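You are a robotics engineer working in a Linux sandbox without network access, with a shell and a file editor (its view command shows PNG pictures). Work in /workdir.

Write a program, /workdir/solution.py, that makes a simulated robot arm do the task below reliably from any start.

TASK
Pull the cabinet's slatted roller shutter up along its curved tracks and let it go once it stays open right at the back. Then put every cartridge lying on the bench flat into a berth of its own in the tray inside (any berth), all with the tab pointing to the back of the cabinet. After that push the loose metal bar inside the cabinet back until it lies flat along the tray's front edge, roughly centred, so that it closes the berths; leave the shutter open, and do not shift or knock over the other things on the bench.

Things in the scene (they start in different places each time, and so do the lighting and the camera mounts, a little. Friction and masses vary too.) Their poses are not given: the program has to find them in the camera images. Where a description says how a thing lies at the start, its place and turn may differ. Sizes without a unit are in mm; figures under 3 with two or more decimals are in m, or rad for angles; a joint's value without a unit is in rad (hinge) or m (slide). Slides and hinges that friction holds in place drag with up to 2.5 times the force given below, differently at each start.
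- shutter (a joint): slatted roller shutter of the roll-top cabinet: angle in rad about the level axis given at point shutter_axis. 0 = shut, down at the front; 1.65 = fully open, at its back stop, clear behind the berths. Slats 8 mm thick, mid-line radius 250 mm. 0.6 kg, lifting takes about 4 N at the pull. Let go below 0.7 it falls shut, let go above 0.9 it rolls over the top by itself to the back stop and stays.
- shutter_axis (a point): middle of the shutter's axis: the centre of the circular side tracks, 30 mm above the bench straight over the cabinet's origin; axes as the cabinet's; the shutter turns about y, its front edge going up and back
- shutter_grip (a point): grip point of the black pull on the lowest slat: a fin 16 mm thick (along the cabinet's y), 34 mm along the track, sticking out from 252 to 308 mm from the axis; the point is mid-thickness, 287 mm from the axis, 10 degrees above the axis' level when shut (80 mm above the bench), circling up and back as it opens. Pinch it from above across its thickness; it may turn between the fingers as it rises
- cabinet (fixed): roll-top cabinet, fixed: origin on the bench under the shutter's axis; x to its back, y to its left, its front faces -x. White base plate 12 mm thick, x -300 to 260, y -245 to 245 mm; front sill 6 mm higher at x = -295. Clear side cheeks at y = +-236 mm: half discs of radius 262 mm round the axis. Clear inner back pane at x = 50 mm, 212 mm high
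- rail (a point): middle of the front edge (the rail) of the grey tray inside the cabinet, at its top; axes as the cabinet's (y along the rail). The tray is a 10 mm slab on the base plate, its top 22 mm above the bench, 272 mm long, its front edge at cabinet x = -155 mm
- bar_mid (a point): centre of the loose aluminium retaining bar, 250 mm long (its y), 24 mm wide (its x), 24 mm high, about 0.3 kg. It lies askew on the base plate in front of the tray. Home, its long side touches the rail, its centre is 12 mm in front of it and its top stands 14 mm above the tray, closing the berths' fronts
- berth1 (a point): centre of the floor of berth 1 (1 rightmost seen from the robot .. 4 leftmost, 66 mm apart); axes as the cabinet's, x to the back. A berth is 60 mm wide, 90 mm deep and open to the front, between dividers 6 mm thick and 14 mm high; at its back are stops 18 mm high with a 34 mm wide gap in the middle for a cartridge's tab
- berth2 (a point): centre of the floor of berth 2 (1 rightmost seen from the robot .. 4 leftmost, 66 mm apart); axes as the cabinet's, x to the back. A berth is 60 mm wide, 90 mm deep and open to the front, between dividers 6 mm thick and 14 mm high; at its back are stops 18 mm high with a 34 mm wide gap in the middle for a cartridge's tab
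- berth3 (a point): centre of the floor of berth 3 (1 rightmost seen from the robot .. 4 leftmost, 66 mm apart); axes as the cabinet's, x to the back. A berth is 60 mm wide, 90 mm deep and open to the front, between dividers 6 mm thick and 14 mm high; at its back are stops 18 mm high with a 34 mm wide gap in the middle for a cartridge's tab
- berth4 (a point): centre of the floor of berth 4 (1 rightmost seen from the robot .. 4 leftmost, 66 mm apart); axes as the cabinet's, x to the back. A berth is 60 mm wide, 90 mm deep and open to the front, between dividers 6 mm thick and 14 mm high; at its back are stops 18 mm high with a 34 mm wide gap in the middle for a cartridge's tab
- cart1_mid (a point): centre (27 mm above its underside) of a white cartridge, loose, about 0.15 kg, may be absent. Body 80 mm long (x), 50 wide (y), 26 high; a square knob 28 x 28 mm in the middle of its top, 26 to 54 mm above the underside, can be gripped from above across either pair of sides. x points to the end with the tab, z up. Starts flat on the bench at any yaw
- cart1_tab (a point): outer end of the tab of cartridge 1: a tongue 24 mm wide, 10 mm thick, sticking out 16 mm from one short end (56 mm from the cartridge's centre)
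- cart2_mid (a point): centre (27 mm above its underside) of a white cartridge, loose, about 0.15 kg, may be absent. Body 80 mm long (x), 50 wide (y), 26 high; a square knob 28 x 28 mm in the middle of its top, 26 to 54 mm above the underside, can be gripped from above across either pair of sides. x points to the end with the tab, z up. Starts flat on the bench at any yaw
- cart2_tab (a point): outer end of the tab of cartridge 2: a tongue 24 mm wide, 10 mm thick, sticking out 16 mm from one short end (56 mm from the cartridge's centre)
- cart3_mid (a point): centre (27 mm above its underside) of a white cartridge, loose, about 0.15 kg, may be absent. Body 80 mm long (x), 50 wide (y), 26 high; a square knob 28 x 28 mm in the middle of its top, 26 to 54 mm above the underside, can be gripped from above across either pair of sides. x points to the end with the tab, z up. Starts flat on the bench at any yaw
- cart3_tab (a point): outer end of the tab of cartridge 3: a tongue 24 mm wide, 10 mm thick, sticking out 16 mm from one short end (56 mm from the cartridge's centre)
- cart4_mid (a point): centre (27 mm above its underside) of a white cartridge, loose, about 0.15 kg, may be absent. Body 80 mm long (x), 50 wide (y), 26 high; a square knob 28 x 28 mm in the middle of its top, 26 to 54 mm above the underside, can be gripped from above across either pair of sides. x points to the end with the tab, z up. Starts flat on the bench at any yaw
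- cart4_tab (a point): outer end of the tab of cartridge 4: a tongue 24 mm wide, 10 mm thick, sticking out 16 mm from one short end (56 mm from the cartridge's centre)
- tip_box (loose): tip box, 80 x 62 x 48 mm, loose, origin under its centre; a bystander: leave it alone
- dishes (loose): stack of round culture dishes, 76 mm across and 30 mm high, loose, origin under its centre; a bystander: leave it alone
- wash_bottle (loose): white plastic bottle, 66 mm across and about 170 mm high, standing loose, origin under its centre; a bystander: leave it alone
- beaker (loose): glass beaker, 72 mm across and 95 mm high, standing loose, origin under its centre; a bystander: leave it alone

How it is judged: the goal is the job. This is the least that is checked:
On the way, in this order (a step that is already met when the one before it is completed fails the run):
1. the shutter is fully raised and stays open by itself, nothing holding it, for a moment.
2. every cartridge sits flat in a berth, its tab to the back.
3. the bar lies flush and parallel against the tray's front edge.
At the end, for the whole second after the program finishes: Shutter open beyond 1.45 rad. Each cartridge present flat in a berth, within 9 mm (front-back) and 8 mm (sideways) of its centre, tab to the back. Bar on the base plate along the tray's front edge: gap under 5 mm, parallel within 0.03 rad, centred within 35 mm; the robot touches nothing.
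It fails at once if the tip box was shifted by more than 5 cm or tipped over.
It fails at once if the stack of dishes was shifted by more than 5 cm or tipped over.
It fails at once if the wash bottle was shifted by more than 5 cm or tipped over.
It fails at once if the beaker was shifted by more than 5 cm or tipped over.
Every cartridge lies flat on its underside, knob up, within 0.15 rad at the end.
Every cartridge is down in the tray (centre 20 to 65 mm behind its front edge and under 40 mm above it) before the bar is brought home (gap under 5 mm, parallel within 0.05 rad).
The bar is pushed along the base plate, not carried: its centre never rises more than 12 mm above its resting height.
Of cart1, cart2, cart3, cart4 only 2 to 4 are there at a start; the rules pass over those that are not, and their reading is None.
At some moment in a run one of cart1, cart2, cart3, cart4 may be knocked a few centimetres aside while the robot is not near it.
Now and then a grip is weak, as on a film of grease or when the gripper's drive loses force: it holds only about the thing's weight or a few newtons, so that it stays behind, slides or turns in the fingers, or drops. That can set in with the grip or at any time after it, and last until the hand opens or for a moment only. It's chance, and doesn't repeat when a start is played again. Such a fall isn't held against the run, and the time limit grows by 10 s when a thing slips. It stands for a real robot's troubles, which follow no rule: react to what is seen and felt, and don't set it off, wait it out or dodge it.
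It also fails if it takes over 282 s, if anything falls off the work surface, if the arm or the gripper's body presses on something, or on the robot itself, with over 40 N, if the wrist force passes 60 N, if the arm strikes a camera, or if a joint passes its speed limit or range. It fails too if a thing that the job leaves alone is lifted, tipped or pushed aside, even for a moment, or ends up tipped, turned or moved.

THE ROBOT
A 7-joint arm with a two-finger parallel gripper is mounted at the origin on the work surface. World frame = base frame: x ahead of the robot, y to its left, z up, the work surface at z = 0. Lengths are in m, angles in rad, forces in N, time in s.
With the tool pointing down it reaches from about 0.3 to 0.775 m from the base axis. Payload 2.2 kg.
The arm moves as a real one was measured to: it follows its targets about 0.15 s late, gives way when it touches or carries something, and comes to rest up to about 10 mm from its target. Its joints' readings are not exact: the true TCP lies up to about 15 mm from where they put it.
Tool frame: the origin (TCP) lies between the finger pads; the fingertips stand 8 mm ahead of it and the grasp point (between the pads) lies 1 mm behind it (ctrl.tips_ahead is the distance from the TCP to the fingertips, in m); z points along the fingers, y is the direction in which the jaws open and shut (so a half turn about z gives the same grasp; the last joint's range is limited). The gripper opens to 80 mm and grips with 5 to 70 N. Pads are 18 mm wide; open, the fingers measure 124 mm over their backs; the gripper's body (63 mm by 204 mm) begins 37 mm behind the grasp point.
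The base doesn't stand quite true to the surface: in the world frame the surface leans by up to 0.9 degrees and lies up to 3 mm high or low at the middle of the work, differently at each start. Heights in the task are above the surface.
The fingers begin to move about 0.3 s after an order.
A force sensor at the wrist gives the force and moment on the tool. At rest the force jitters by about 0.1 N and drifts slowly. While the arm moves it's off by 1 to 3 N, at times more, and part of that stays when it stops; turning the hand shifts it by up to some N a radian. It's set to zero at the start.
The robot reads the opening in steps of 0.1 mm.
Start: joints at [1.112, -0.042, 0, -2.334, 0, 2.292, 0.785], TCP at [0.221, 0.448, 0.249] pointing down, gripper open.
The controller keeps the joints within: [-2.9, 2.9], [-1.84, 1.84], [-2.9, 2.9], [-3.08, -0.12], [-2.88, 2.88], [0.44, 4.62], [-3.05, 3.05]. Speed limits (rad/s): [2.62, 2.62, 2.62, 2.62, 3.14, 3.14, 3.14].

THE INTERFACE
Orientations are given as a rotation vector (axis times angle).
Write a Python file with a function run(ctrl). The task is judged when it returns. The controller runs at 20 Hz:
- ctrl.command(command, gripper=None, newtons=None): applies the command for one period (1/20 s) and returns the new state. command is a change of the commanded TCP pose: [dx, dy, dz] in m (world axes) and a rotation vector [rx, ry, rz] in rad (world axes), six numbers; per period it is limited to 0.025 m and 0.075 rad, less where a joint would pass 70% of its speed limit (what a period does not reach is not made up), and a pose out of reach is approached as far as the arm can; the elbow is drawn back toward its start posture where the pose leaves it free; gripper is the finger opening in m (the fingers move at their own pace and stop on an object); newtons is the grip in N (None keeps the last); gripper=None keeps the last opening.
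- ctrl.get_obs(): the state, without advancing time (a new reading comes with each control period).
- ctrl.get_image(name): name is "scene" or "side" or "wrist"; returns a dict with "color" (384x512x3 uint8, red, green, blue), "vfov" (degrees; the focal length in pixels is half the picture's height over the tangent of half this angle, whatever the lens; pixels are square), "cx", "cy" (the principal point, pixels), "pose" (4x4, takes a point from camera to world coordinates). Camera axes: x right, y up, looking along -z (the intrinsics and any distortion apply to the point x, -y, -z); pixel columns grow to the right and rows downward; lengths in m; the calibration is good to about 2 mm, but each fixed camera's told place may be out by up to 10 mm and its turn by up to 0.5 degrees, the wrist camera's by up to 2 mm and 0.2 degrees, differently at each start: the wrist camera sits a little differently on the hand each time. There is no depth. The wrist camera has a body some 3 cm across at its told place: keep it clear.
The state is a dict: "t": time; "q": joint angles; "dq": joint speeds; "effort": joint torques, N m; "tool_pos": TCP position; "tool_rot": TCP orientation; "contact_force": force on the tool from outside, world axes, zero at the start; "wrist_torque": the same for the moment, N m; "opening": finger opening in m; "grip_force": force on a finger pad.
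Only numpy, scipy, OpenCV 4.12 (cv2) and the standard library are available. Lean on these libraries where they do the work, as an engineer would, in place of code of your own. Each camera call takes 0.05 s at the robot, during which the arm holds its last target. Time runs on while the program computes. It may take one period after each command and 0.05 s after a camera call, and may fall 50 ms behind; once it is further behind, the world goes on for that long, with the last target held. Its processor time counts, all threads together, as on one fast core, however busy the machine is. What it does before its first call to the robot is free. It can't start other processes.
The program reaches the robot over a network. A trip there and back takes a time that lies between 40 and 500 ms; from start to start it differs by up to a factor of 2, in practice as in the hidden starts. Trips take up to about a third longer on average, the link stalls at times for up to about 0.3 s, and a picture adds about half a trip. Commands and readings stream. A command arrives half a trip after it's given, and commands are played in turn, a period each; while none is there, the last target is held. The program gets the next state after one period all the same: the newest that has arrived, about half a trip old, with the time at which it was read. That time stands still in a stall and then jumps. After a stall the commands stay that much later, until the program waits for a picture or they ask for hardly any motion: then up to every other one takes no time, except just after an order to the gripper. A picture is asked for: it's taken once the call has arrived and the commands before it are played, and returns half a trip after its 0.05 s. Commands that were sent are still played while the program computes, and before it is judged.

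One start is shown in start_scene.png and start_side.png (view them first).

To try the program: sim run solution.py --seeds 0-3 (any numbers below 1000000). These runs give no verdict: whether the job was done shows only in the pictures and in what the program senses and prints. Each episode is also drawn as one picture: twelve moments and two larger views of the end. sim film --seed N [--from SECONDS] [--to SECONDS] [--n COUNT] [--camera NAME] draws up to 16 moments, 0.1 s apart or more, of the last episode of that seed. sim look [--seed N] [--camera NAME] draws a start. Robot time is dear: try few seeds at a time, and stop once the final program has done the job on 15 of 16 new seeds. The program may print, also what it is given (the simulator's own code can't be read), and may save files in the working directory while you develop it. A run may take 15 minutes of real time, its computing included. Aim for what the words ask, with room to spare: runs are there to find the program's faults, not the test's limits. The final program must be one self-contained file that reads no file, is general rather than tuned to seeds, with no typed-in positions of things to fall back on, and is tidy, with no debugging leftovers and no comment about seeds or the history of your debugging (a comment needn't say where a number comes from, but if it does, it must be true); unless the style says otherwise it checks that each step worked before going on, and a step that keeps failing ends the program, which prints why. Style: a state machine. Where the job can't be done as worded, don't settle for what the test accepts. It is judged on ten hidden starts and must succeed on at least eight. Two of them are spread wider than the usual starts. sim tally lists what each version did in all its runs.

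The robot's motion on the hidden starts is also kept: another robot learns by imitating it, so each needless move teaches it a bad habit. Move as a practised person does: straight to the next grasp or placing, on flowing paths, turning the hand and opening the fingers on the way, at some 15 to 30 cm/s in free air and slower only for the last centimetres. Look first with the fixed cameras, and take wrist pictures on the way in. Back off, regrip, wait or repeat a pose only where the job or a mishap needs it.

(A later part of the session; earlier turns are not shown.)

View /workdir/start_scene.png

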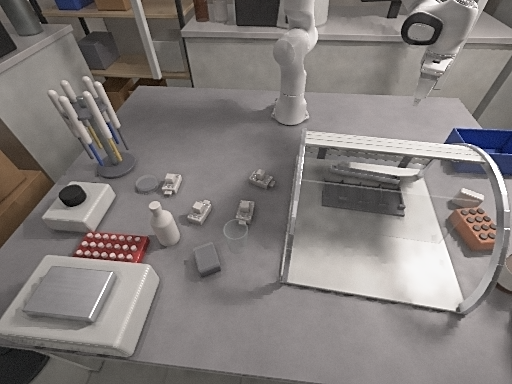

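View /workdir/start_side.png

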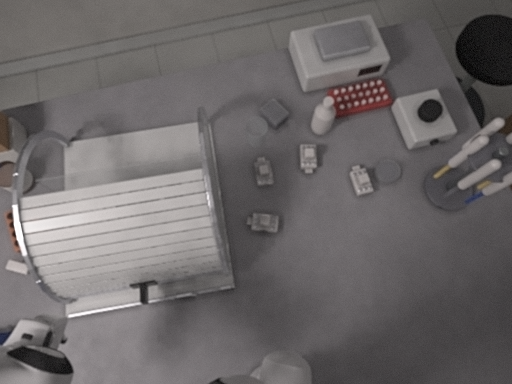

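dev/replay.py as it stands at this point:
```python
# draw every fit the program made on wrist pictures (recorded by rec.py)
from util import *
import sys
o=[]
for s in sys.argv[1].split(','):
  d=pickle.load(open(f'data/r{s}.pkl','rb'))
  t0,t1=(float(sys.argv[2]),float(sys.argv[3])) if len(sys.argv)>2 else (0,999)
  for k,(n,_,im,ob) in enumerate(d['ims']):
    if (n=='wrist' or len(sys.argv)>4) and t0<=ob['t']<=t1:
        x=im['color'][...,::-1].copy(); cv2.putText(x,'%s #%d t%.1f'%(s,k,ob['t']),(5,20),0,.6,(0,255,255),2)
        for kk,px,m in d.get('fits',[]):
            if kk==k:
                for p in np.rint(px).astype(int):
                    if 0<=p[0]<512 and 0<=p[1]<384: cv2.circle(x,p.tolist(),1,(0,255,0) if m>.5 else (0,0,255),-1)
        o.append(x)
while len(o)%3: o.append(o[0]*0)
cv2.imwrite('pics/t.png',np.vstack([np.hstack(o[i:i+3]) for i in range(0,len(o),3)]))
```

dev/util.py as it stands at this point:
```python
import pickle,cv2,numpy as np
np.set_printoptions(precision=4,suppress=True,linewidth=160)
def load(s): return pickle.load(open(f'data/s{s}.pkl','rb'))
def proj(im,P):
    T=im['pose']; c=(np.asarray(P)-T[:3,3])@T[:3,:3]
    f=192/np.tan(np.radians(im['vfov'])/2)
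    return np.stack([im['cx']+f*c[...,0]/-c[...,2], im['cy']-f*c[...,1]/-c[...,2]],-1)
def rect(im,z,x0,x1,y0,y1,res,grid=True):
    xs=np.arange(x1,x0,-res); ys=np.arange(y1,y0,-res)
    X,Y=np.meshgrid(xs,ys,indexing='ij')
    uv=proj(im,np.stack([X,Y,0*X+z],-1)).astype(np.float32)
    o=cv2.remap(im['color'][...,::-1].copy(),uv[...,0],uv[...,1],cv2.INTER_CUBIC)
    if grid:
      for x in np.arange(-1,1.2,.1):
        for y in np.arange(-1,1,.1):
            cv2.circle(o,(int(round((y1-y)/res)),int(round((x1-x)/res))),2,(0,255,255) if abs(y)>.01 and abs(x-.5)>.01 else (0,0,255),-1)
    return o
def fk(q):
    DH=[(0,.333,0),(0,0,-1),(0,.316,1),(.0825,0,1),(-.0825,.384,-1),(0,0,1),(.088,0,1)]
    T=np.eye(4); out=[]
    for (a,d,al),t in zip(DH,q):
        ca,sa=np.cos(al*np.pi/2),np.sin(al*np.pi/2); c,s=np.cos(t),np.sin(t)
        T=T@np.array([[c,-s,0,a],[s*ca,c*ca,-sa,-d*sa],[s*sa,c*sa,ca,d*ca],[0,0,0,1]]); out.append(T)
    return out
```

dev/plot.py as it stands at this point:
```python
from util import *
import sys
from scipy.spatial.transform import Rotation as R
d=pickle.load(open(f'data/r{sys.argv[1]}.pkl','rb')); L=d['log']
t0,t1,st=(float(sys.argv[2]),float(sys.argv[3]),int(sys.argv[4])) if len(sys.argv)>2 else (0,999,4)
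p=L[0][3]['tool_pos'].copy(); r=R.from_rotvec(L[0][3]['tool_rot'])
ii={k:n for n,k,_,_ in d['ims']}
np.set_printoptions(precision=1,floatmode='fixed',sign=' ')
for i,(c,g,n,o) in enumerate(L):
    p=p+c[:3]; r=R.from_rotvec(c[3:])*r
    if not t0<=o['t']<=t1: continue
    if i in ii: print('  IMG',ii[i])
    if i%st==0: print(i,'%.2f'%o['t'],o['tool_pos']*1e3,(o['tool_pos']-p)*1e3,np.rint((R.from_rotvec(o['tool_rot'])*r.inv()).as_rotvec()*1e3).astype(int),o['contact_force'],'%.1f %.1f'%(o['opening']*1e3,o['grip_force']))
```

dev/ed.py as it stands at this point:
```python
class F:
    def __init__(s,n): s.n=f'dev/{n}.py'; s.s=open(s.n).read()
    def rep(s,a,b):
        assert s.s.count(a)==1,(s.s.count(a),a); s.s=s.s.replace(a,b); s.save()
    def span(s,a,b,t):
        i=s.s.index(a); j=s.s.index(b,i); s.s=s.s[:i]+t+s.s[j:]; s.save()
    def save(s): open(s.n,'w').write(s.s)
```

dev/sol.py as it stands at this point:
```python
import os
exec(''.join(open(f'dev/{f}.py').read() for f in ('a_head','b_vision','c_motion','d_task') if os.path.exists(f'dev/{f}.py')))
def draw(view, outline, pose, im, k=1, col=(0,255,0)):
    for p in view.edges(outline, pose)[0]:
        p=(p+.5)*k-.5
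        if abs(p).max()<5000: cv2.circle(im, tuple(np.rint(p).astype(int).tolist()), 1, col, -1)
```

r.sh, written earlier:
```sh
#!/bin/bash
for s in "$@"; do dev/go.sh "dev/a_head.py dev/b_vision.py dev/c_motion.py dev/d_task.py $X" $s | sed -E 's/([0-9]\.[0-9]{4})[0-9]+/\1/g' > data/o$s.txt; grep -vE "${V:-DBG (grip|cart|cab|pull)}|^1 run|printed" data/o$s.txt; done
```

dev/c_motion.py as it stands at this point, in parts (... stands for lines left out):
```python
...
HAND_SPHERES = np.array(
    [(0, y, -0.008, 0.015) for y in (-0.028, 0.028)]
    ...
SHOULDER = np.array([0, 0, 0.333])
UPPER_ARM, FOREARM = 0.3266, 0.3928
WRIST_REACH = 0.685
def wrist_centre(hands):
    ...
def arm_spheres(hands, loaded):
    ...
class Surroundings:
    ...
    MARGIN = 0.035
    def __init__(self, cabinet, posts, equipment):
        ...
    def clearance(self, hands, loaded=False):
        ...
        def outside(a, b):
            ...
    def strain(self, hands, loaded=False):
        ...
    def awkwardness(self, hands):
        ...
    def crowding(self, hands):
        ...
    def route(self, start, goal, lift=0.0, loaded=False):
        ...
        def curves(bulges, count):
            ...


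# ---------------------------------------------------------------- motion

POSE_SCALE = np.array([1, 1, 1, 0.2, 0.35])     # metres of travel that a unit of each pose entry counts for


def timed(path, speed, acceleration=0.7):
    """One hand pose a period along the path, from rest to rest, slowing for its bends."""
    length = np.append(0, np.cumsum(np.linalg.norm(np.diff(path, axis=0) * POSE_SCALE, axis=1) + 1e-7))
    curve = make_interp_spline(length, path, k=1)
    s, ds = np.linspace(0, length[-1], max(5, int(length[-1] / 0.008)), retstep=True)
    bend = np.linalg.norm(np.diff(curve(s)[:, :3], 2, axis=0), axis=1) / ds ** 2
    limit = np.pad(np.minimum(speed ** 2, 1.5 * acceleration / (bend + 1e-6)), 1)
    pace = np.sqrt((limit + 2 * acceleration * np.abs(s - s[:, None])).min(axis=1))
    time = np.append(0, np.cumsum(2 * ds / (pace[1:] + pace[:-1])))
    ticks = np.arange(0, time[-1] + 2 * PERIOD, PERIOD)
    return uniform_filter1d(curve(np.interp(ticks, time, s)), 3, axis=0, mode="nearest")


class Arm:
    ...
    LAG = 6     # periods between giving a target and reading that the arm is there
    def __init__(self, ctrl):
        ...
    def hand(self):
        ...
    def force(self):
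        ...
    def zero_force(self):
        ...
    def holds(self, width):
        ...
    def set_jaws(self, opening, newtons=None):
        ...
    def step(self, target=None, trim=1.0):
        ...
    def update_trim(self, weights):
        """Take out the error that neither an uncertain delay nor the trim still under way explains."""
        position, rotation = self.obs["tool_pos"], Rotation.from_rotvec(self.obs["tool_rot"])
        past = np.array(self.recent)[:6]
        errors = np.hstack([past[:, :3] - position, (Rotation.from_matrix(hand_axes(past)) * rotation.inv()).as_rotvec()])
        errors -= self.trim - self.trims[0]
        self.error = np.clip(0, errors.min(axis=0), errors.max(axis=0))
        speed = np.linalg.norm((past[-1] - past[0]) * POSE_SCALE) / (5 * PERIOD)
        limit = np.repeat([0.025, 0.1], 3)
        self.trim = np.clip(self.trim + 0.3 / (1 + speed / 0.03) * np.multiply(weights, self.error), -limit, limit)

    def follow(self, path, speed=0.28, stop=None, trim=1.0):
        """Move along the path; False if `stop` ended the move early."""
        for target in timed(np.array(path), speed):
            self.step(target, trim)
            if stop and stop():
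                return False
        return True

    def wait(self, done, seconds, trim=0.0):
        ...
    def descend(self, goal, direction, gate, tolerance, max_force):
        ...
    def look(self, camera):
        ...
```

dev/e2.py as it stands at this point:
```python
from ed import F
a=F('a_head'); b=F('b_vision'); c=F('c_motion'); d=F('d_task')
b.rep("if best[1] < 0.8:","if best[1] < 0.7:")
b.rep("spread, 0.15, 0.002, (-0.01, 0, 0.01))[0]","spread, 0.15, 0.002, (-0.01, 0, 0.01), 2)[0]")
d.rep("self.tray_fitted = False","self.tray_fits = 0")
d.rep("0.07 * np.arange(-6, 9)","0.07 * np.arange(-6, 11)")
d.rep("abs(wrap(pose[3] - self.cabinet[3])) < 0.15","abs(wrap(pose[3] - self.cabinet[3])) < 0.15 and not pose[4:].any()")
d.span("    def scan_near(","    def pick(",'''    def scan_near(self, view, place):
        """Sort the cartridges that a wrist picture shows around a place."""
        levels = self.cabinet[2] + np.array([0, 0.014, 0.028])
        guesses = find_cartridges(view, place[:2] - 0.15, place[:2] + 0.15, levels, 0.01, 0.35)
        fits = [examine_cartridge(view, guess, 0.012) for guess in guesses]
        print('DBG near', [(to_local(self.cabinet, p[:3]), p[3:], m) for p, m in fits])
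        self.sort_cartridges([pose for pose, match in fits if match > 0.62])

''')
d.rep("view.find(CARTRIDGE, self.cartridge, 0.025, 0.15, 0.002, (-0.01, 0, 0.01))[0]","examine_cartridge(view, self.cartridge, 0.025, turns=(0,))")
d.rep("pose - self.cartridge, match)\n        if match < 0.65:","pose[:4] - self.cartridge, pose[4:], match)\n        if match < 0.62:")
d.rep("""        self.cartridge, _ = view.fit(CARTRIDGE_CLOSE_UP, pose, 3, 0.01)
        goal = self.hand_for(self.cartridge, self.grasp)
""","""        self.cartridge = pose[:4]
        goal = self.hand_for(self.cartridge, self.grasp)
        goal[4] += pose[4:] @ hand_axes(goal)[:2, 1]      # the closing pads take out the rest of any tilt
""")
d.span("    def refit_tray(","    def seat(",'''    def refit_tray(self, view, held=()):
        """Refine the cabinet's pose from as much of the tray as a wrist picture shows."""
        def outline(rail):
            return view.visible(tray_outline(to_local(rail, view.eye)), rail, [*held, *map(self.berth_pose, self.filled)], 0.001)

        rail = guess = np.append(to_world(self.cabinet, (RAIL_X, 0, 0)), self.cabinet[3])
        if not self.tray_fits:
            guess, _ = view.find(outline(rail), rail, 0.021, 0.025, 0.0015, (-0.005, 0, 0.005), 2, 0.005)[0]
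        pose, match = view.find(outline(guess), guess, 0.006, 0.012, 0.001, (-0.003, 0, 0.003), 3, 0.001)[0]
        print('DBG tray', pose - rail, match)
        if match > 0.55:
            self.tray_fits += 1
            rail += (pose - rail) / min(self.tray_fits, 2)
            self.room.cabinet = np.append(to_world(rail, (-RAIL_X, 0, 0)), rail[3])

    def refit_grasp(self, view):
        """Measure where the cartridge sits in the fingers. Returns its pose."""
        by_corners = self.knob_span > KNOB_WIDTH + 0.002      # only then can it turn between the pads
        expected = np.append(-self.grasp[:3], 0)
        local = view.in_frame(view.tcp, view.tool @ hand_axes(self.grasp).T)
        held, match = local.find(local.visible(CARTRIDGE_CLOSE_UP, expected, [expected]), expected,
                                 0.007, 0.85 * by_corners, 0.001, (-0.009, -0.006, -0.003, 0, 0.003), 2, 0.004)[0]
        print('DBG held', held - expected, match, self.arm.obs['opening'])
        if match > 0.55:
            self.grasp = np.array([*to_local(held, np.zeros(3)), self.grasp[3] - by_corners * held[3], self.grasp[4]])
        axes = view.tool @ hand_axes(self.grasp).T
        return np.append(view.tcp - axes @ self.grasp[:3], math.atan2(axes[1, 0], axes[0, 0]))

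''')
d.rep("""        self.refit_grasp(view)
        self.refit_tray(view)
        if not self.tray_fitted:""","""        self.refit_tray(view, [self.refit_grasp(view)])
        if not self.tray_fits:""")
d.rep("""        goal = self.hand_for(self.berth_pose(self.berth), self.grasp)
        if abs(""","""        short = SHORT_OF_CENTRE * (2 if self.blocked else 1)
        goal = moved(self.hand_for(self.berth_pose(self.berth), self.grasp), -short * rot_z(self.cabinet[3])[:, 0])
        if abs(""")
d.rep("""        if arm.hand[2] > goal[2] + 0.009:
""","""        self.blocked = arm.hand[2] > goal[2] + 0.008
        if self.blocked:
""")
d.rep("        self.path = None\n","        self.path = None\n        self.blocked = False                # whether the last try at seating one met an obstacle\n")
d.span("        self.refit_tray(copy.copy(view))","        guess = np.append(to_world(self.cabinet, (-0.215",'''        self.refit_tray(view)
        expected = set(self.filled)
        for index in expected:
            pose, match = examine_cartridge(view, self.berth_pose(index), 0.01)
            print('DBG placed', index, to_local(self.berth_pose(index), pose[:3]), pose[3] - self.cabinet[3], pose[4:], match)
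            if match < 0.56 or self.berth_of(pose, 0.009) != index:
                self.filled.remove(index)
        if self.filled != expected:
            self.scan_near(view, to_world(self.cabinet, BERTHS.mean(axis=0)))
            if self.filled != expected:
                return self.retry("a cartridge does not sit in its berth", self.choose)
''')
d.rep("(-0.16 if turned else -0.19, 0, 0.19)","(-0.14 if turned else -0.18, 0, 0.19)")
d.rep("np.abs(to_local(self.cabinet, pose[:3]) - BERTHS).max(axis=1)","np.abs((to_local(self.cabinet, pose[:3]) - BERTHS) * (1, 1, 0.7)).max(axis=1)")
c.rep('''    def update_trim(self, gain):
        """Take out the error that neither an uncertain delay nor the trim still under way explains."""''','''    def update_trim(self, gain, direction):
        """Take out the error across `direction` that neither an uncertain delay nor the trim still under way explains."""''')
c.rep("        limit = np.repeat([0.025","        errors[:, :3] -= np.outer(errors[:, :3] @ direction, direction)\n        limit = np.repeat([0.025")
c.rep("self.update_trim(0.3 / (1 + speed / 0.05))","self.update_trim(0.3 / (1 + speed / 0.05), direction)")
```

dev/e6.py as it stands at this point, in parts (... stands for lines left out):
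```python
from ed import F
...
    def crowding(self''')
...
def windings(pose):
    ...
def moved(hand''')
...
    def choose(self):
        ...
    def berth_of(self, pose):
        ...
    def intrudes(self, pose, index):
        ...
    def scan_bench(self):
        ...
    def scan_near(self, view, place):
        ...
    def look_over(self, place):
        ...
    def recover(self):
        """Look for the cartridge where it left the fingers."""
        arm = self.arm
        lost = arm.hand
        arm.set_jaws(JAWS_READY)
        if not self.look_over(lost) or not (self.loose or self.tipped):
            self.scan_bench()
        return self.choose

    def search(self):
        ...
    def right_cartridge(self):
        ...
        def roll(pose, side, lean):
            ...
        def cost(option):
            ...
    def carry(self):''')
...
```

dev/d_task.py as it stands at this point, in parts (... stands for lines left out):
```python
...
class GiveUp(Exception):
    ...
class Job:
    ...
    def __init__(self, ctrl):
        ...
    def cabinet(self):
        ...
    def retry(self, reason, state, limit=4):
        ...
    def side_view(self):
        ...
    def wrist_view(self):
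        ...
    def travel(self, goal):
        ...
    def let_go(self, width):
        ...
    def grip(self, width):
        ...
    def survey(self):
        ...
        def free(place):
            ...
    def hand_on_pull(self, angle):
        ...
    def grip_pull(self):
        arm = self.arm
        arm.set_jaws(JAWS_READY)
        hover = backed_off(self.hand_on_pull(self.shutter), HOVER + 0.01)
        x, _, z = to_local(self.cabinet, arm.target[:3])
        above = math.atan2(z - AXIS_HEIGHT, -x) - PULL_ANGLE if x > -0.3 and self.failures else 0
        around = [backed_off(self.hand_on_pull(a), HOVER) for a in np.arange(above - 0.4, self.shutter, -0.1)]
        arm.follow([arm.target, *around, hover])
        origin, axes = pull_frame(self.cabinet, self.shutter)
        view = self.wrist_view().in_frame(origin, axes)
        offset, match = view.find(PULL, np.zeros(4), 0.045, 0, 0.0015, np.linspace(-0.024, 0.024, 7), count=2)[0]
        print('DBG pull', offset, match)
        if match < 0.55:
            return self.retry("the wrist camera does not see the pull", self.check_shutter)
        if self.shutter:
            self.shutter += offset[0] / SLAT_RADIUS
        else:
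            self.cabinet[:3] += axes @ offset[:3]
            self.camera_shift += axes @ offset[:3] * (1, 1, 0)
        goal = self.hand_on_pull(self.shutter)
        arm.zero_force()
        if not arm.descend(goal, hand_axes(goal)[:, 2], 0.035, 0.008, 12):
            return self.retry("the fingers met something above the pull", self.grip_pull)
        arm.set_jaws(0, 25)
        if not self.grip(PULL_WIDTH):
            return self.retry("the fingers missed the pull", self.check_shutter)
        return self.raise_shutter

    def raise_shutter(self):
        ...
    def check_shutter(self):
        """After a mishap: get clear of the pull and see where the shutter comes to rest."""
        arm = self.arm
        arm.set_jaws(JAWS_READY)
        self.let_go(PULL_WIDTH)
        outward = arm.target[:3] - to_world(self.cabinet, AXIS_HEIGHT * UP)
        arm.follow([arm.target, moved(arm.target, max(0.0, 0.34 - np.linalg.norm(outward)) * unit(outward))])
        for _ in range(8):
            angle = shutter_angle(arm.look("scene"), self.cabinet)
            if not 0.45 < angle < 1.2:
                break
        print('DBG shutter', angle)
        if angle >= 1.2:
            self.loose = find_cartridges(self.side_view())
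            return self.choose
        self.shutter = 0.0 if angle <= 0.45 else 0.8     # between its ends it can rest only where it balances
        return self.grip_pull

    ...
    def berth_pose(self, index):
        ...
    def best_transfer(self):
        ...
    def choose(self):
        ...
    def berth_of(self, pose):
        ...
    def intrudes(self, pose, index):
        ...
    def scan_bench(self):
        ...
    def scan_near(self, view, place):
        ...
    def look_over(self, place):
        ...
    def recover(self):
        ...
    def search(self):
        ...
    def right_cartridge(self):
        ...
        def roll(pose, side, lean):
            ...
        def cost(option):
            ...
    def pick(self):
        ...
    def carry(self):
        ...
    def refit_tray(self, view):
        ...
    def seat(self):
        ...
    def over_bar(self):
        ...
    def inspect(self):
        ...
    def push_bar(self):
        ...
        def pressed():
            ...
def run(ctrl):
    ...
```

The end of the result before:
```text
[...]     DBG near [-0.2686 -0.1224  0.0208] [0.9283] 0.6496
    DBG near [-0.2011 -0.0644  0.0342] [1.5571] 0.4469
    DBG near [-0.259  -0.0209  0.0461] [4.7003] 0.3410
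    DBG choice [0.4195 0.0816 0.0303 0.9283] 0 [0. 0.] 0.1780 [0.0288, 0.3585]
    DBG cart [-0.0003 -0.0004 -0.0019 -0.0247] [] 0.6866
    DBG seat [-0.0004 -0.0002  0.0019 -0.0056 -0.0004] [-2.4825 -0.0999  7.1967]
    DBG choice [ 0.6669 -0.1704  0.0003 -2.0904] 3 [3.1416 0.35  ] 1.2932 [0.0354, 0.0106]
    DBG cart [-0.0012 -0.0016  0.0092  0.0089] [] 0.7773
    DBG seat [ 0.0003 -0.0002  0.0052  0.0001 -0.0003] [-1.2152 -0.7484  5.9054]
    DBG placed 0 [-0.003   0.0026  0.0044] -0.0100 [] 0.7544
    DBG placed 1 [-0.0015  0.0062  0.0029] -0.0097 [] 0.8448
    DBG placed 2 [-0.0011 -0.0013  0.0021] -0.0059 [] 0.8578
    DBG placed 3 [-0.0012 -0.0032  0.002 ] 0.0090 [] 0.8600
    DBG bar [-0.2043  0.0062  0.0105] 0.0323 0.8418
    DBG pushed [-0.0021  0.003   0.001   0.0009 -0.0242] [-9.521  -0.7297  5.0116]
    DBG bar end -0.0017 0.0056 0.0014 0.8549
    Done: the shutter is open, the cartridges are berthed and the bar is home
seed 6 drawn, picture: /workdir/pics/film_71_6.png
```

```bash
cd /workdir && cat > dev/inject2.py <<'E'

_bt=Job.best_transfer; _carry=Job.carry; _first=[1]
def bt(self):
    _bt(self)
    if _first:
        G=[np.array([0,0,.04,q*np.pi/2,-.3]) for q in (-3,-1,1,3)]
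        self.grasp=min(G,key=lambda g:self.room.awkwardness(np.array([hand_for(self.cartridge,g),hand_for(self.cartridge,g)+[0,0,0,0,1.2]])).sum())
def carry(self):
    if not _first: return _carry(self)
    _first.clear(); a=self.arm; t=a.target
    a.follow([t,t+[0,0,.025,0,0],t+[0,0,.025,0,1.2],t+[0,0,0,0,1.2]]); a.set_jaws(.048); self.let_go(.04)
    return self.slipped()
Job.best_transfer=bt; Job.carry=carry
E
X=dev/inject2.py V='DBG (cab|grip|held|tray)' dev/r.sh 7 | cut -c1-220; python dev/replay.py 7 17 50
```

```text
seed 7: ran (79.33 s, 4.32 s of it while the program computed)
  peaks (forces smoothed over 0.04 s; joint_speed as a share of its limit): {'wrist_N': 17.23, 'joint_speed': 0.68}
    DBG pull [ 0.007  -0.0024 -0.0076 -0.0128] 0.9045
    DBG choice [ 0.4633 -0.1209  0.0002 -2.0691] 1 [3.1416 0.21  ] 0.3422 [0.0399, 0.1566]
    DBG cart [ 0.0056 -0.0127  0.004   0.0205] [] 0.8267
    19.5 s: the cartridge slipped out of the fingers; trying again
    DBG near [-0.0663 -0.248   0.0077] [6.2584] 0.4430
    DBG near [-0.1088 -0.4153  0.0151] [-2.0482] 0.4008
    DBG right (1.2360, array([ 0.4587, -0.1335,  0.0041,  1.1068]), array([ 0.    ,  0.002 ,  0.027 , -1.5708,  0.8   ]), array([ 0.4633, -0.1209,  0.0599, -0.964 , -0.3   ]))
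    DBG tipped [ 0.0028  0.0074 -0.0015 -0.011 ] 0.9268
    DBG near [-0.1218 -0.4059 -0.0037] [-2.5908] 0.8636
    DBG choice [ 0.48   -0.1404  0.0062 -2.5908] 1 [3.1416 0.14  ] 0.3432 [0.0310, 0.1386]
    DBG cart [-0.0001  0.0013 -0.0003  0.0012] [] 0.8419
    DBG seat [ 0.0051  0.0039  0.0037 -0.0094  0.0969] [-2.0091 -0.3359  8.0534]
    DBG choice [ 0.676  -0.2649  0.0001  2.7242] 2 [ 0.   -0.28] 1.5288 [0.0815, 0.0077]
    DBG cart [-0.0011 -0.0006  0.0076  0.0108] [] 0.8472
    DBG seat [ 0.0055 -0.0022  0.0149 -0.0188  0.0818] [-1.8234 -3.6843 13.2278]
    58.7 s: the cartridge does not go down into its berth; trying again
    DBG seat [-0.0002 -0.0002 -0.0011 -0.0022  0.0396] [-3.7852 -2.7367 10.8696]
    DBG placed 1 [ 0.0004 -0.0046  0.0098] 3.0856 [] 0.4870
    DBG placed 2 [-0.0001 -0.0009  0.0029] 0.0145 [] 0.8039
    DBG near [-0.145  -0.0365  0.0249] [6.2615] 0.7645
    DBG near [-0.1018 -0.0801  0.0396] [-0.0801] 0.4366
    DBG near [-0.155   0.0337  0.0217] [0.0427 0.034  0.4736] 0.4522
    62.6 s: a cartridge does not sit in its berth; trying again
    DBG choice [ 0.4745  0.2251  0.036  -0.0217] 1 [0. 0.] -0.0098 [0.0873, 0.3964]
    DBG cart [-0.0013 -0.0006 -0.0022  0.011 ] [] 0.8081
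    DBG seat [ 0.0014 -0.0002  0.0002  0.0063  0.0377] [-2.426  -0.2839  9.0617]
    DBG placed 1 [0.0044 0.0035 0.0023] -0.0087 [] 0.8737
    DBG placed 2 [ 0.0008 -0.0007  0.0027] 0.0150 [] 0.7923
    DBG bar [-0.2115  0.0158  0.0111] 0.0666 0.8318
    DBG pushed [-0.0017  0.0047 -0.0078 -0.0008  0.0586] [-8.9676  1.2849  3.8043]
    DBG bar end -0.0001 0.0065 0.0013 0.8868
    Done: the shutter is open, the cartridges are berthed and the bar is home
seed 7 drawn, picture: /workdir/pics/film_72_7.png
```

```bash
cd /workdir && cat > dev/js.py <<'E'
from util import *
import sys
np.set_printoptions(precision=2,suppress=True,linewidth=200)
L=np.array([2.62]*4+[3.14]*3); lo=np.array([-2.9,-1.84,-2.9,-3.08,-2.88,.44,-3.05]); hi=np.array([2.9,1.84,2.9,-.12,2.88,4.62,3.05])
for s in sys.argv[1:]:
    log=pickle.load(open(f'data/r{s}.pkl','rb'))['log']; last=-1
    for c,_,_,o in log:
        r=np.abs(o['dq'])/L; m=np.minimum(o['q']-lo,hi-o['q'])
        if (r.max()>.52 or m.min()<.1) and o['t']>last+.25: last=o['t']; print(s,'%.2f'%o['t'],o['dq']/L,o['q'],o['tool_pos'])
E
python dev/js.py 7 6 5 0 1 2; python dev/plot.py 7 15 34 10
```

```text
7 21.25 [ 0.53 -0.18 -0.41  0.04  0.3  -0.33 -0.22] [ 0.08  0.15 -0.35 -2.73  0.19  3.38  0.82] [ 0.46 -0.16  0.14]
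7 21.55 [ 0.59 -0.01 -0.65  0.13 -0.23 -0.31  0.16] [ 0.58  0.11 -0.83 -2.69  0.23  3.15  0.79] [ 0.46 -0.15  0.15]
7 29.74 [ 0.54 -0.1  -0.5   0.08  0.17 -0.5  -0.02] [ 0.29  0.35 -0.43 -2.64  0.44  3.36  0.88] [ 0.47 -0.15  0.09]
7 35.22 [-0.06  0.07  0.04 -0.04  0.14  0.14 -0.53] [-0.14  0.06 -0.12 -2.49  0.04  2.62  1.08] [ 0.47 -0.13  0.17]
7 35.52 [-0.12  0.07  0.12  0.    0.26  0.08 -0.65] [-0.21  0.12 -0.06 -2.5   0.23  2.72  0.53] [ 0.47 -0.13  0.14]
7 35.82 [-0.18  0.09  0.15  0.05  0.2   0.   -0.63] [-0.33  0.18  0.05 -2.49  0.46  2.75 -0.07] [ 0.47 -0.14  0.12]
7 52.54 [ 0.2  -0.25 -0.23 -0.26 -0.4  -0.    0.58] [-0.05  0.15 -0.39 -2.56 -0.22  2.92 -1.63] [ 0.45 -0.21  0.14]
7 53.45 [ 0.1  -0.17  0.19 -0.08  0.17 -0.13  0.35] [-0.02 -0.41 -0.15 -2.98 -0.54  2.65 -0.34] [ 0.33 -0.05  0.17]
7 53.74 [ 0.14 -0.04  0.18  0.    0.2  -0.07  0.37] [ 0.08 -0.49 -0.01 -3.01 -0.37  2.55 -0.01] [0.31 0.01 0.18]
7 54.00 [ 0.1   0.03  0.17  0.07  0.16 -0.03  0.37] [ 0.16 -0.49  0.11 -2.99 -0.22  2.51  0.29] [0.31 0.06 0.18]
6 23.36 [ 0.03 -0.17 -0.17 -0.1  -0.6  -0.04  0.46] [-0.01  0.14 -0.01 -2.84  0.84  3.02 -0.99] [ 0.34 -0.05  0.06]
6 23.65 [-0.06 -0.27  0.16 -0.06 -0.37 -0.17  0.54] [-0.02 -0.08 -0.04 -2.9   0.34  2.9  -0.51] [ 0.36 -0.03  0.11]
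6 55.35 [-0.01 -0.01 -0.19 -0.04  0.09  0.05 -0.53] [ 0.13 -0.23 -0.19 -2.61  0.02  2.4  -0.26] [ 0.43 -0.02  0.23]
6 55.65 [-0.    0.12 -0.16  0.07  0.17  0.   -0.56] [ 0.13 -0.21 -0.33 -2.6   0.15  2.42 -0.77] [ 0.42 -0.07  0.22]
250 15.04 [ 466.7 -134.4   85.6] [-7.7  2.2 20.8] [-21  11 -10] [-0.4 -1.2  0.4] 48.0 0.0
260 15.54 [ 468.8 -134.1   59.1] [-6.2  1.6 14.0] [-25  20  -8] [-0.8 -0.3 -0.2] 48.0 0.0
270 16.10 [ 469.8 -133.4   44.7] [-5.2  2.2  2.7] [-13  18  -8] [-0.5 -0.5 -0.2] 48.0 0.0
280 16.58 [ 470.9 -133.1   44.9] [-4.2  2.5 -2.4] [ -5  14 -12] [-1.1 -0.7  2.1] 27.8 40.0
290 17.10 [ 479.9 -134.6   57.1] [ 4.9  1.0 -9.9] [ 75 145  -4] [ 1.1 -0.2 -1.3] 27.8 40.0
300 17.60 [ 477.6 -137.3   56.8] [  2.6  -1.6 -10.2] [ 124  241    9] [-0.4 -1.2 -1.5] 27.8 40.0
310 18.10 [ 471.3 -132.3   65.8] [-3.8  3.3 -1.2] [ 124  244   17] [-0.0  0.4 -1.7] 27.8 40.0
320 18.57 [ 467.6 -131.8   64.7] [-7.4  3.8 13.1] [  62  129   16] [-0.9  0.2 -1.8] 27.8 40.0
330 19.10 [ 471.0 -133.7   45.3] [-4.0  1.9  3.3] [  8  26  13] [-0.8 -0.4  4.4] 27.8 40.0
340 19.69 [ 471.0 -133.8   42.0] [-2.2  0.9 -1.6] [  6  29  14] [-0.8 -0.0  0.1] 47.9 0.2
350 20.18 [ 461.1 -128.2   46.8] [ 28.0  -9.3 -37.4] [-5 12 15] [ 1.5  0.4 -0.3] 48.0 0.0
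360 20.68 [ 438.4 -147.9   89.0] [ -6.9  20.4 -34.7] [-108 -197  -31] [-0.7 -0.2 -0.6] 48.0 0.0
370 21.19 [ 460.2 -161.0  139.1] [ -3.1 -23.8 -29.6] [-122 -229   -8] [ 0.5  0.2 -0.0] 48.0 0.0
380 21.68 [ 469.6 -149.7  163.9] [ -6.8 -11.6 -35.5] [-159 -262   14] [ 0.9 -0.5  1.6] 48.0 0.0
  IMG side
390 23.89 [ 470.7 -146.2  174.5] [  1.0  -3.4 -13.7] [-46 -68   8] [ 0.2 -0.2 -0.0] 48.0 0.0
400 24.39 [ 448.0 -143.5  148.4] [  6.8  11.6   3.8] [ 33  90   5] [-0.5 -0.3  0.7] 48.0 0.0
410 24.88 [ 415.1 -182.5  113.3] [  2.0 -39.9  12.5] [ 4 86 -2] [-1.8 -2.2  0.8] 48.0 0.0
  IMG wrist
420 25.63 [ 399.4 -113.4   68.1] [-12.8  -6.8 -16.6] [-58 -79  18] [-0.3 -0.3  0.3] 48.0 0.0
430 26.14 [ 418.0 -114.8   56.3] [-26.9  -0.6   0.7] [ -76 -132   25] [-0.0 -0.6 -0.4] 48.0 0.0
440 26.63 [ 445.5 -121.6   33.7] [-11.9  -8.9 -29.0] [ -87 -140   21] [-0.1 -0.7  0.8] 48.0 0.0
450 27.14 [ 453.6 -122.4   39.0] [-16.3  -2.3  -7.2] [ -69 -115    3] [-0.7 -1.0  0.3] 48.0 0.0
460 27.63 [ 463.6 -127.6   26.2] [-13.5  -4.2  -9.4] [ -73 -106   -9] [-0.3  0.0 -0.1] 48.0 0.2
470 28.13 [ 467.1 -129.2   20.6] [-10.0  -5.8 -15.1] [ -77 -105   -7] [-0.7 -0.3  0.2] 40.3 0.2
480 28.63 [ 467.3 -129.3   20.6] [ -9.9  -5.9 -47.1] [ -77 -106   -7] [-0.7 -0.1 -0.6] 27.8 39.8
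490 29.13 [ 479.3 -138.2   78.3] [  2.4   0.6 -32.9] [-154 -279   44] [-0.5  0.6  0.7] 27.8 39.8
500 29.62 [ 469.3 -152.7   89.6] [ -9.2 -26.0 -31.3] [-244 -305  110] [-1.0 -1.8 -0.8] 27.8 39.8
510 30.14 [ 475.6 -128.0  105.2] [ -4.4  -6.4 -26.9] [-268 -264  131] [-0.4 -1.0 -1.2] 27.8 39.8
520 30.63 [ 472.1 -131.9  118.8] [ -8.7 -12.9 -17.1] [-171 -134   53] [ 0.5 -0.4 -0.8] 27.8 39.8
530 31.13 [ 469.5 -124.4  105.6] [-10.4  -5.9   6.0] [-116  -78   22] [-0.3 -1.1 -0.6] 27.8 39.8
540 31.63 [ 465.5 -124.3   70.9] [-11.0  -9.0  -4.3] [-127  -39   28] [-1.1 -1.3 -1.3] 27.8 39.7
550 32.13 [ 466.5 -121.7   52.0] [ -8.1  -8.2 -14.0] [-119  -45   18] [-0.3 -0.2 -1.6] 27.8 39.8
560 32.70 [ 467.8 -119.9   47.0] [ -6.9  -6.2 -19.8] [-103  -61    7] [-0.5 -0.3 -0.0] 47.1 0.0
570 33.19 [ 475.1 -126.8   58.2] [ -5.5  -4.1 -71.0] [-74 -52  12] [-0.4 -0.6 -2.6] 48.0 0.0
580 33.68 [ 480.4 -128.8  145.1] [  5.6 -14.7 -58.9] [ 10  14  15] [-1.0 -0.1 -0.9] 48.0 0.0
```

```bash
cd /workdir && cat > dev/e9.py <<'E'
from ed import F
c=F('c_motion'); d=F('d_task')
c.rep("0.245 - span","0.26 - span")
c.rep('''

def timed(''','''
JOINT_SPEEDS = np.array([2.62, 2.62, 2.62, 2.62, 3.14, 3.14, 3.14])
LINKS = (0, 0, 0.333), (-1, 0, 0), (1, 0, 0.316), (1, 0.0825, 0), (-1, -0.0825, 0.384), (1, 0, 0), (1, 0.088, 0.211)


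def kinematics(joints):
    """The TCP, the tool's axes and the Jacobian. A link is a quarter turn about x, a length along x and one along z."""
    place, axes, pivots, hinges = np.zeros(3), np.eye(3), [], []
    for (twist, a, d), angle in zip(LINKS, joints):
        if twist:
            axes = axes[:, [0, 2, 1]] * (1, twist, -twist)
        place = place + axes @ (a, 0, d)
        axes = axes @ rot_z(angle)
        pivots.append(place)
        hinges.append(axes[:, 2])
    return place, axes @ rot_z(-np.pi / 4), np.hstack([np.cross(hinges, place - pivots), hinges]).T


def joint_change(joints, hand):
    """One damped step of the joints toward a hand pose."""
    place, axes, jacobian = kinematics(joints)
    error = np.append(hand[:3] - place, cv2.Rodrigues(hand_axes(hand) @ axes.T)[0])
    return jacobian.T @ np.linalg.solve(jacobian @ jacobian.T + 1e-4 * np.eye(6), error)


def timed(''')
c.span("        for target in timed(np.array(path), speed):","    def wait(",'''        targets = timed(np.array(path), speed)
        last = len(targets) - 1
        at = make_interp_spline(np.arange(len(targets)), targets, k=1)
        phase = 0.0
        while phase < last:
            phase = min(phase + self.pace(at(min(phase + 1, last))), last)
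            self.step(at(phase))
            if stop and stop():
                return False
        return True

''')
c.rep('''    def follow(''','''    def pace(self, target):
        """The share of the way to a target that one period can cover with no joint above half its speed limit."""
        joints = np.array(self.obs["q"])
        for _ in range(3):
            joints += joint_change(joints, self.target)
        return 1 / max(1, np.abs(joint_change(joints, target) / (0.5 * PERIOD * JOINT_SPEEDS)).max())

    def follow(''')
c.rep("np.outer(errors[:, :3] @ direction, direction)","np.outer(np.clip(errors[:, :3] @ direction, -0.005, 0.005), direction)")
c.rep('"""Take out the error across `direction` that neither an uncertain delay nor the trim still under way explains."""','"""Take out the error that is not explained by an uncertain delay, lag along `direction` or trim still under way."""')
c.rep("[0.025, 0.1]","[0.04, 0.25]")
c.rep("""                lined_up = time > blend + 2.5 or (time > blend and np.linalg.norm(error / tolerance) < 1)""","""                close = np.linalg.norm(error / tolerance) < 1 and np.abs(goal - self.hand)[3:].max() < 0.04
                lined_up = time > blend + (0 if close else 2.5)""")
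E
python dev/e9.py; cat > dev/t23.py <<'E'
from util import *
from sol import *
import time
log=pickle.load(open('data/r7.pkl','rb'))['log']
for c,_,_,o in log[::300]:
    t=time.time();p,a,J=kinematics(o['q']); print(np.round(p-o['tool_pos'],4),np.abs(a-Rotation.from_rotvec(o['tool_rot']).as_matrix()).max().round(4),time.time()-t)
E
python dev/t23.py; sed -n '/def survey/,/-- cartridges/p' dev/d_task.py >/dev/null; sed -n '/def pick/,$p' dev/d_task.py
```

```text
[0.     0.     0.0002] 0.0 0.0007810592651367188
[-0.     -0.      0.0002] 0.0 0.0001761913299560547
[-0.      0.      0.0002] 0.0 0.0001323223114013672
[-0.0001  0.      0.0002] 0.0 0.00012350082397460938
[-0.      0.      0.0002] 0.0 0.00014209747314453125
    def pick(self):
        arm = self.arm
        arm.set_jaws(self.knob_span + 0.02)
        self.travel(moved(hand_for(self.cartridge, self.grasp), HOVER * UP))
        view = self.wrist_view()
        pose, match = examine_cartridge(view, self.cartridge, 0.025, turns=(0,))
        print('DBG cart', pose[:4] - self.cartridge[:4], pose[4:], match)
        if match < 0.62:
            self.scan_near(view, self.cartridge)
            return self.retry("the cartridge is not where it was", self.choose, limit=6)
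        if not self.camera_shift.any() and np.linalg.norm(pose[:2] - self.cartridge[:2]) < 0.022:
            self.camera_shift[:2] = pose[:2] - self.cartridge[:2]
            self.room.posts[:, :2] += self.camera_shift[:2]
        self.cartridge = pose
        goal = hand_for(pose, self.grasp)
        arm.zero_force()
        if not arm.descend(goal, -UP, 0.026, 0.005, 10):
            return self.retry("the fingers met something above the knob", self.pick)
        arm.set_jaws(0, 40)
        arm.step()
        hover = moved(hand_for(self.berth_pose(self.berth), self.grasp), HOVER * UP)
        self.path = self.room.route(goal, hover, hover[2] - goal[2] if self.room.inside(goal) else 0.055, loaded=True)
        ok = self.grip(KNOB_WIDTH, self.knob_span)
        print('DBG grip', arm.hand - goal, arm.obs['opening'], arm.obs['grip_force'], arm.force)
        if not ok:
            arm.set_jaws(self.knob_span + 0.02)
            self.let_go(self.knob_span + 0.012)
            return self.retry("the fingers missed the knob", self.pick)
        self.grasp[2] = to_local(pose, arm.hand[:3])[2]
        return self.carry

    def slipped(self):
        return self.retry("the cartridge slipped out of the fingers", self.recover, limit=6)

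    def carry(self):
        if not self.arm.follow(self.path, stop=lambda: not self.arm.holds(KNOB_WIDTH)):
            return self.slipped()
        return self.seat

    def refit_tray(self, view, held=()):
        """Refine the cabinet's pose from as much of the tray as a wrist picture shows."""
        def outline(rail):
            return view.visible(tray_outline(to_local(rail, view.eye)), rail, [*held, *map(self.berth_pose, self.filled)], 0.001)

        rail = guess = np.append(to_world(self.cabinet, (RAIL_X, 0, 0)), self.cabinet[3])
        if not self.tray_fits:
            guess, _ = view.find(outline(rail), rail, 0.021, 0.025, 0.0015, (-0.005, 0, 0.005), 2, 0.005)[0]
        pose, match = view.find(outline(guess), guess, 0.006, 0.012, 0.001, (-0.003, 0, 0.003), 3, 0.001)[0]
        print('DBG tray', pose - rail, match)
        if match > 0.55:
            self.tray_fits += 1
            rail += (pose - rail) / min(self.tray_fits, 2)
            self.room.cabinet = np.append(to_world(rail, (-RAIL_X, 0, 0)), rail[3])

    def refit_grasp(self, view):
        """Measure where the cartridge sits in the fingers. Returns its pose."""
        by_corners = self.knob_span > KNOB_WIDTH + 0.002      # only then can it turn between the pads
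        expected = np.append(-self.grasp[:3], 0)
        local = view.in_frame(view.tcp, view.tool @ hand_axes(self.grasp).T)
        outline = local.visible(CARTRIDGE_CLOSE_UP, expected, [expected])
        for sag in (0.007, 0.019):
            held, match = local.find(outline, expected, 0.007, 0.85 * by_corners, 0.001, np.arange(0.003, -sag, -0.003), 2, 0.004)[0]
            if match > 0.65:
                break
        print('DBG held', held - expected, match, self.arm.obs['opening'])
        if match > 0.55:
            self.grasp = np.array([*to_local(held, np.zeros(3)), self.grasp[3] - by_corners * held[3], self.grasp[4]])
        axes = view.tool @ hand_axes(self.grasp).T
        return np.append(view.tcp - axes @ self.grasp[:3], math.atan2(axes[1, 0], axes[0, 0]))

    def seat(self):
        """See the tray and the held cartridge in one picture, then lower the one into the other."""
        arm = self.arm
        arm.settle(0.1)
        view = self.wrist_view()
        if not arm.holds(KNOB_WIDTH):
            return self.slipped()
        self.refit_tray(view, [self.refit_grasp(view)])
        if not self.tray_fits:
            arm.follow([arm.target, moved(arm.target, 0.03 * UP)])
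            return self.retry("the wrist camera does not see the tray", self.seat)
        short = SHORT_OF_CENTRE * (2 if self.blocked else 1)
        goal = moved(hand_for(self.berth_pose(self.berth), self.grasp), -short * rot_z(self.cabinet[3])[:, 0])
        if abs(goal[3] - arm.target[3]) > 0.12:
            arm.follow([arm.target, moved(goal, HOVER * UP)])
        arm.zero_force()
        arm.descend(goal, -UP, 0.02, np.array([0.003, 0.002, 1]), 6)
        for _ in range(24):     # a cartridge that grazes a divider slides in under light pressure
            if not arm.holds(KNOB_WIDTH) or (arm.force[2] > 1.5 and arm.hand[2] < goal[2] + 0.006):
                break
            arm.step(moved(arm.target, -0.012 * PERIOD * UP * (arm.force[2] < 8)))
        print('DBG seat', arm.hand - goal, arm.force)
        if not arm.holds(KNOB_WIDTH):
            return self.slipped()
        self.blocked = arm.hand[2] > goal[2] + 0.008
        if self.blocked:
            arm.follow([arm.target, moved(goal, HOVER * UP)])
            return self.retry("the cartridge does not go down into its berth", self.seat)
        arm.set_jaws(self.knob_span + 0.014)
        arm.step()
        self.filled.add(self.berth)
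        self.total = max(self.total, len(self.filled))
        self.scan_bench()
        self.let_go(self.knob_span)
        return self.choose

    # -- bar

    def over_bar(self):
        """A pose from which the wrist camera sees the berths and the bar, with the jaws along the bar."""
        turned = self.arm.target[3] - self.cabinet[3] > 2.0
        return np.array([*to_world(self.cabinet, (-0.14 if turned else -0.18, 0, 0.19)), self.cabinet[3] + np.pi * turned, 0])

    def inspect(self):
        """On the way to the bar, make sure of the berths and find the bar."""
        self.travel(self.over_bar())
        view = self.wrist_view()
        self.refit_tray(view)
        for index in sorted(self.filled):
            pose, match = examine_cartridge(view, self.berth_pose(index), 0.01)
            print('DBG placed', index, to_local(self.berth_pose(index), pose[:3]), pose[3] - self.cabinet[3], pose[4:], match)
            if match < 0.56 or self.berth_of(pose) != index:
                self.filled.remove(index)
        if len(self.filled) < self.total:
            self.scan_near(view, to_world(self.cabinet, (RAIL_X, 0, 0)))
            if len(self.filled) < self.total:
                return self.retry("a cartridge does not sit in its berth", self.choose)
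        guess = np.append(to_world(self.cabinet, (-0.215, 0, PLATE_TOP)), self.cabinet[3])
        self.bar, match = view.find(BAR, guess, np.array([0.056, 0.08]), 0.4, 0.002, count=3, z_sigma=0.002)[0]
        print('DBG bar', to_local(self.cabinet, self.bar[:3]), self.bar[3] - self.cabinet[3], match)
        if match < 0.5:
            return self.retry("the bar is not seen", self.inspect)
        return self.push_bar

    def push_bar(self):
        """Push with both fingertips, spread along the bar, until the rail pushes back."""
        arm = self.arm
        arm.set_jaws(0.08)
        back = rot_z(self.cabinet[3])[:, 0]
        x, y, _ = to_local(self.cabinet, self.bar[:3])
        steer = 0.4 * max(BAR_HOME_X - x, 0)
        home = np.append(to_world(self.cabinet, (BAR_HOME_X, y - np.clip(y, -steer, steer), PLATE_TOP)), self.cabinet[3])
        self.bar[2] = home[2]
        touch = np.array([-BAR_WIDTH / 2 - 0.009, 0, 0.02, np.pi * round((arm.target[3] - self.cabinet[3]) / np.pi), 0])
        contact, end = hand_for(self.bar, touch), hand_for(home, touch)
        start = moved(contact, -0.016 * back)
        arm.zero_force()
        if not arm.descend(start, -UP, 0.025, 0.007, 10):
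            return self.retry("the fingers met something in front of the bar", self.inspect)

        def pressed():
            return -arm.force @ back > 9

        if arm.follow([start, contact, end], 0.07, stop=pressed):
            arm.follow([end, moved(end, 0.025 * back)], 0.025, stop=pressed)
        print('DBG pushed', arm.hand - end, arm.force)
        clear = moved(end, ((arm.hand - end)[:3] @ back - 0.018) * back)
        arm.follow([arm.target, clear, moved(clear, 0.02 * UP - 0.008 * back), moved(clear, 0.13 * UP)])
        return self.check_bar

    def check_bar(self):
        home = np.append(to_world(self.cabinet, (BAR_HOME_X, 0, PLATE_TOP)), self.cabinet[3])
        self.bar, match = self.wrist_view().find(BAR, home, np.array([0.02, 0.05]), 0.1, 0.002, count=3, z_sigma=0.002)[0]
        x, y, _ = to_local(home, self.bar[:3])
        print('DBG bar end', x, y, self.bar[3] - home[3], match)
        if match < 0.5 or x < -0.005 or abs(y) > 0.033 or abs(self.bar[3] - home[3]) > 0.03:
            return self.retry("the bar is not home", self.inspect, limit=2)
        if shutter_angle(self.scene_view(), self.cabinet) < 1.2:
            raise GiveUp("the shutter has not stayed open")
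        return None


def run(ctrl):
    np.set_printoptions(precision=4, suppress=True, linewidth=200, legacy='1.25')  # DBG
    state = Job(ctrl).survey
    try:
        while state:
            state = state()
    except GiveUp as reason:
        print(f"Stopped: {reason}")
    else:
        print("Done: the shutter is open, the cartridges are berthed and the bar is home")
```

```bash
cd /workdir && cat > dev/t24.py <<'E'
from util import *
from sol import *
import sys
for s in sys.argv[1:]:
    I=pickle.load(open(f'data/r{s}.pkl','rb'))['ims']; cab=find_cabinet(View(I[0][2]))[0]
    v=WristView(I[3][2],np.zeros(3)); org,ax=pull_frame(cab,0); off=v.in_frame(org,ax).find(PULL,np.zeros(4),.04,0,.0015,np.linspace(-.024,.024,7),2)[0][0]; cab[:3]+=ax@off[:3]
    print(s,*['%.1f:%.2f'%(i[3]['t'],shutter_angle(View(i[2]),cab)) for i in I if i[0]=='scene'])
E
python dev/t24.py 1006 0 1 2 5 6 7 28 44
```

```text
1006 0.3:0.15 10.1:0.95 10.2:0.96 10.4:0.96 10.6:0.95 10.8:0.95 10.9:0.96 11.1:0.96 11.3:0.96 18.1:1.54
0 0.4:0.06 9.6:1.36 76.2:1.47
1 0.3:0.20 9.5:1.43 51.6:1.43
2 0.4:0.00 9.2:1.51 54.4:1.51
5 0.5:-0.01 9.0:-0.01 16.9:-0.01 24.9:1.52 76.2:1.53
6 0.3:0.15 9.3:1.54 90.9:1.66
7 0.4:-0.05 9.6:1.49 77.9:1.49
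28 0.3:-0.03 9.3:1.62 65.3:1.62
44 0.3:-0.05 10.0:1.54 66.7:1.54
```

```bash
cd /workdir && cat > dev/e10.py <<'E'
from ed import F
d=F('d_task')
d.rep('''not where it was", self.choose, limit=6)''','''not where it was", self.choose if self.loose else self.recover, limit=6)''')
d.rep('"""Look for the cartridge where it left the fingers."""','"""Look for a lost cartridge under the hand, and failing that on the whole bench."""')
d.rep("0.0 if angle <= 0.45 else 0.8     # between its ends it can rest only where it balances","0.0 if angle <= 0.45 else np.clip(angle, 0.7, 0.95)     # between its ends it rests only near its balance")
d.rep("view.find(PULL, np.zeros(4), 0.045,","view.find(PULL, np.zeros(4), np.array([0.06, 0.04]),")
d.rep("x < -0.005 or","x < -0.0045 or")
E
python dev/e10.py; cat >> dev/t24.py <<'E'
    out=[]
    for i in [i for i in I if i[0]=='side'][2:]+[I[-1]]:
        p,m=View(i[2]).in_frame(*pull_frame(cab,1.6)).find(PULL,np.zeros(4),np.array([.08,.025]),0,.002,(0,),2,.003)[0]; out.append('%s %.2f(%.2f)'%(i[0],1.6+p[0]/.26,m))
    print('   ',*out)
E
python dev/t24.py 0 1 2 5 7 28 44
```

```text
0 0.4:0.06 9.6:1.36 76.2:1.47
    side 1.54(0.77) side 1.54(0.77) side 1.54(0.77) side 1.54(0.77) side 1.54(0.77) scene 1.61(0.86)
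1 0.3:0.20 9.5:1.43 51.6:1.43
    side 1.57(0.77) side 1.57(0.77) side 1.57(0.76) scene 1.69(0.78)
2 0.4:0.00 9.2:1.51 54.4:1.51
    side 1.64(0.76) side 1.64(0.81) side 1.64(0.79) scene 1.65(0.92)
5 0.5:-0.01 9.0:-0.01 16.9:-0.01 24.9:1.52 76.2:1.53
    side 1.60(0.76) side 1.60(0.78) scene 1.66(0.81)
7 0.4:-0.05 9.6:1.49 77.9:1.49
    side 1.59(0.72) side 1.59(0.72) side 1.59(0.73) side 1.59(0.72) scene 1.63(0.80)
28 0.3:-0.03 9.3:1.62 65.3:1.62
    side 1.59(0.77) side 1.59(0.76) side 1.59(0.77) side 1.59(0.76) scene 1.65(0.85)
44 0.3:-0.05 10.0:1.54 66.7:1.54
    side 1.59(0.79) side 1.59(0.79) side 1.59(0.78) side 1.59(0.79) scene 1.66(0.87)
```

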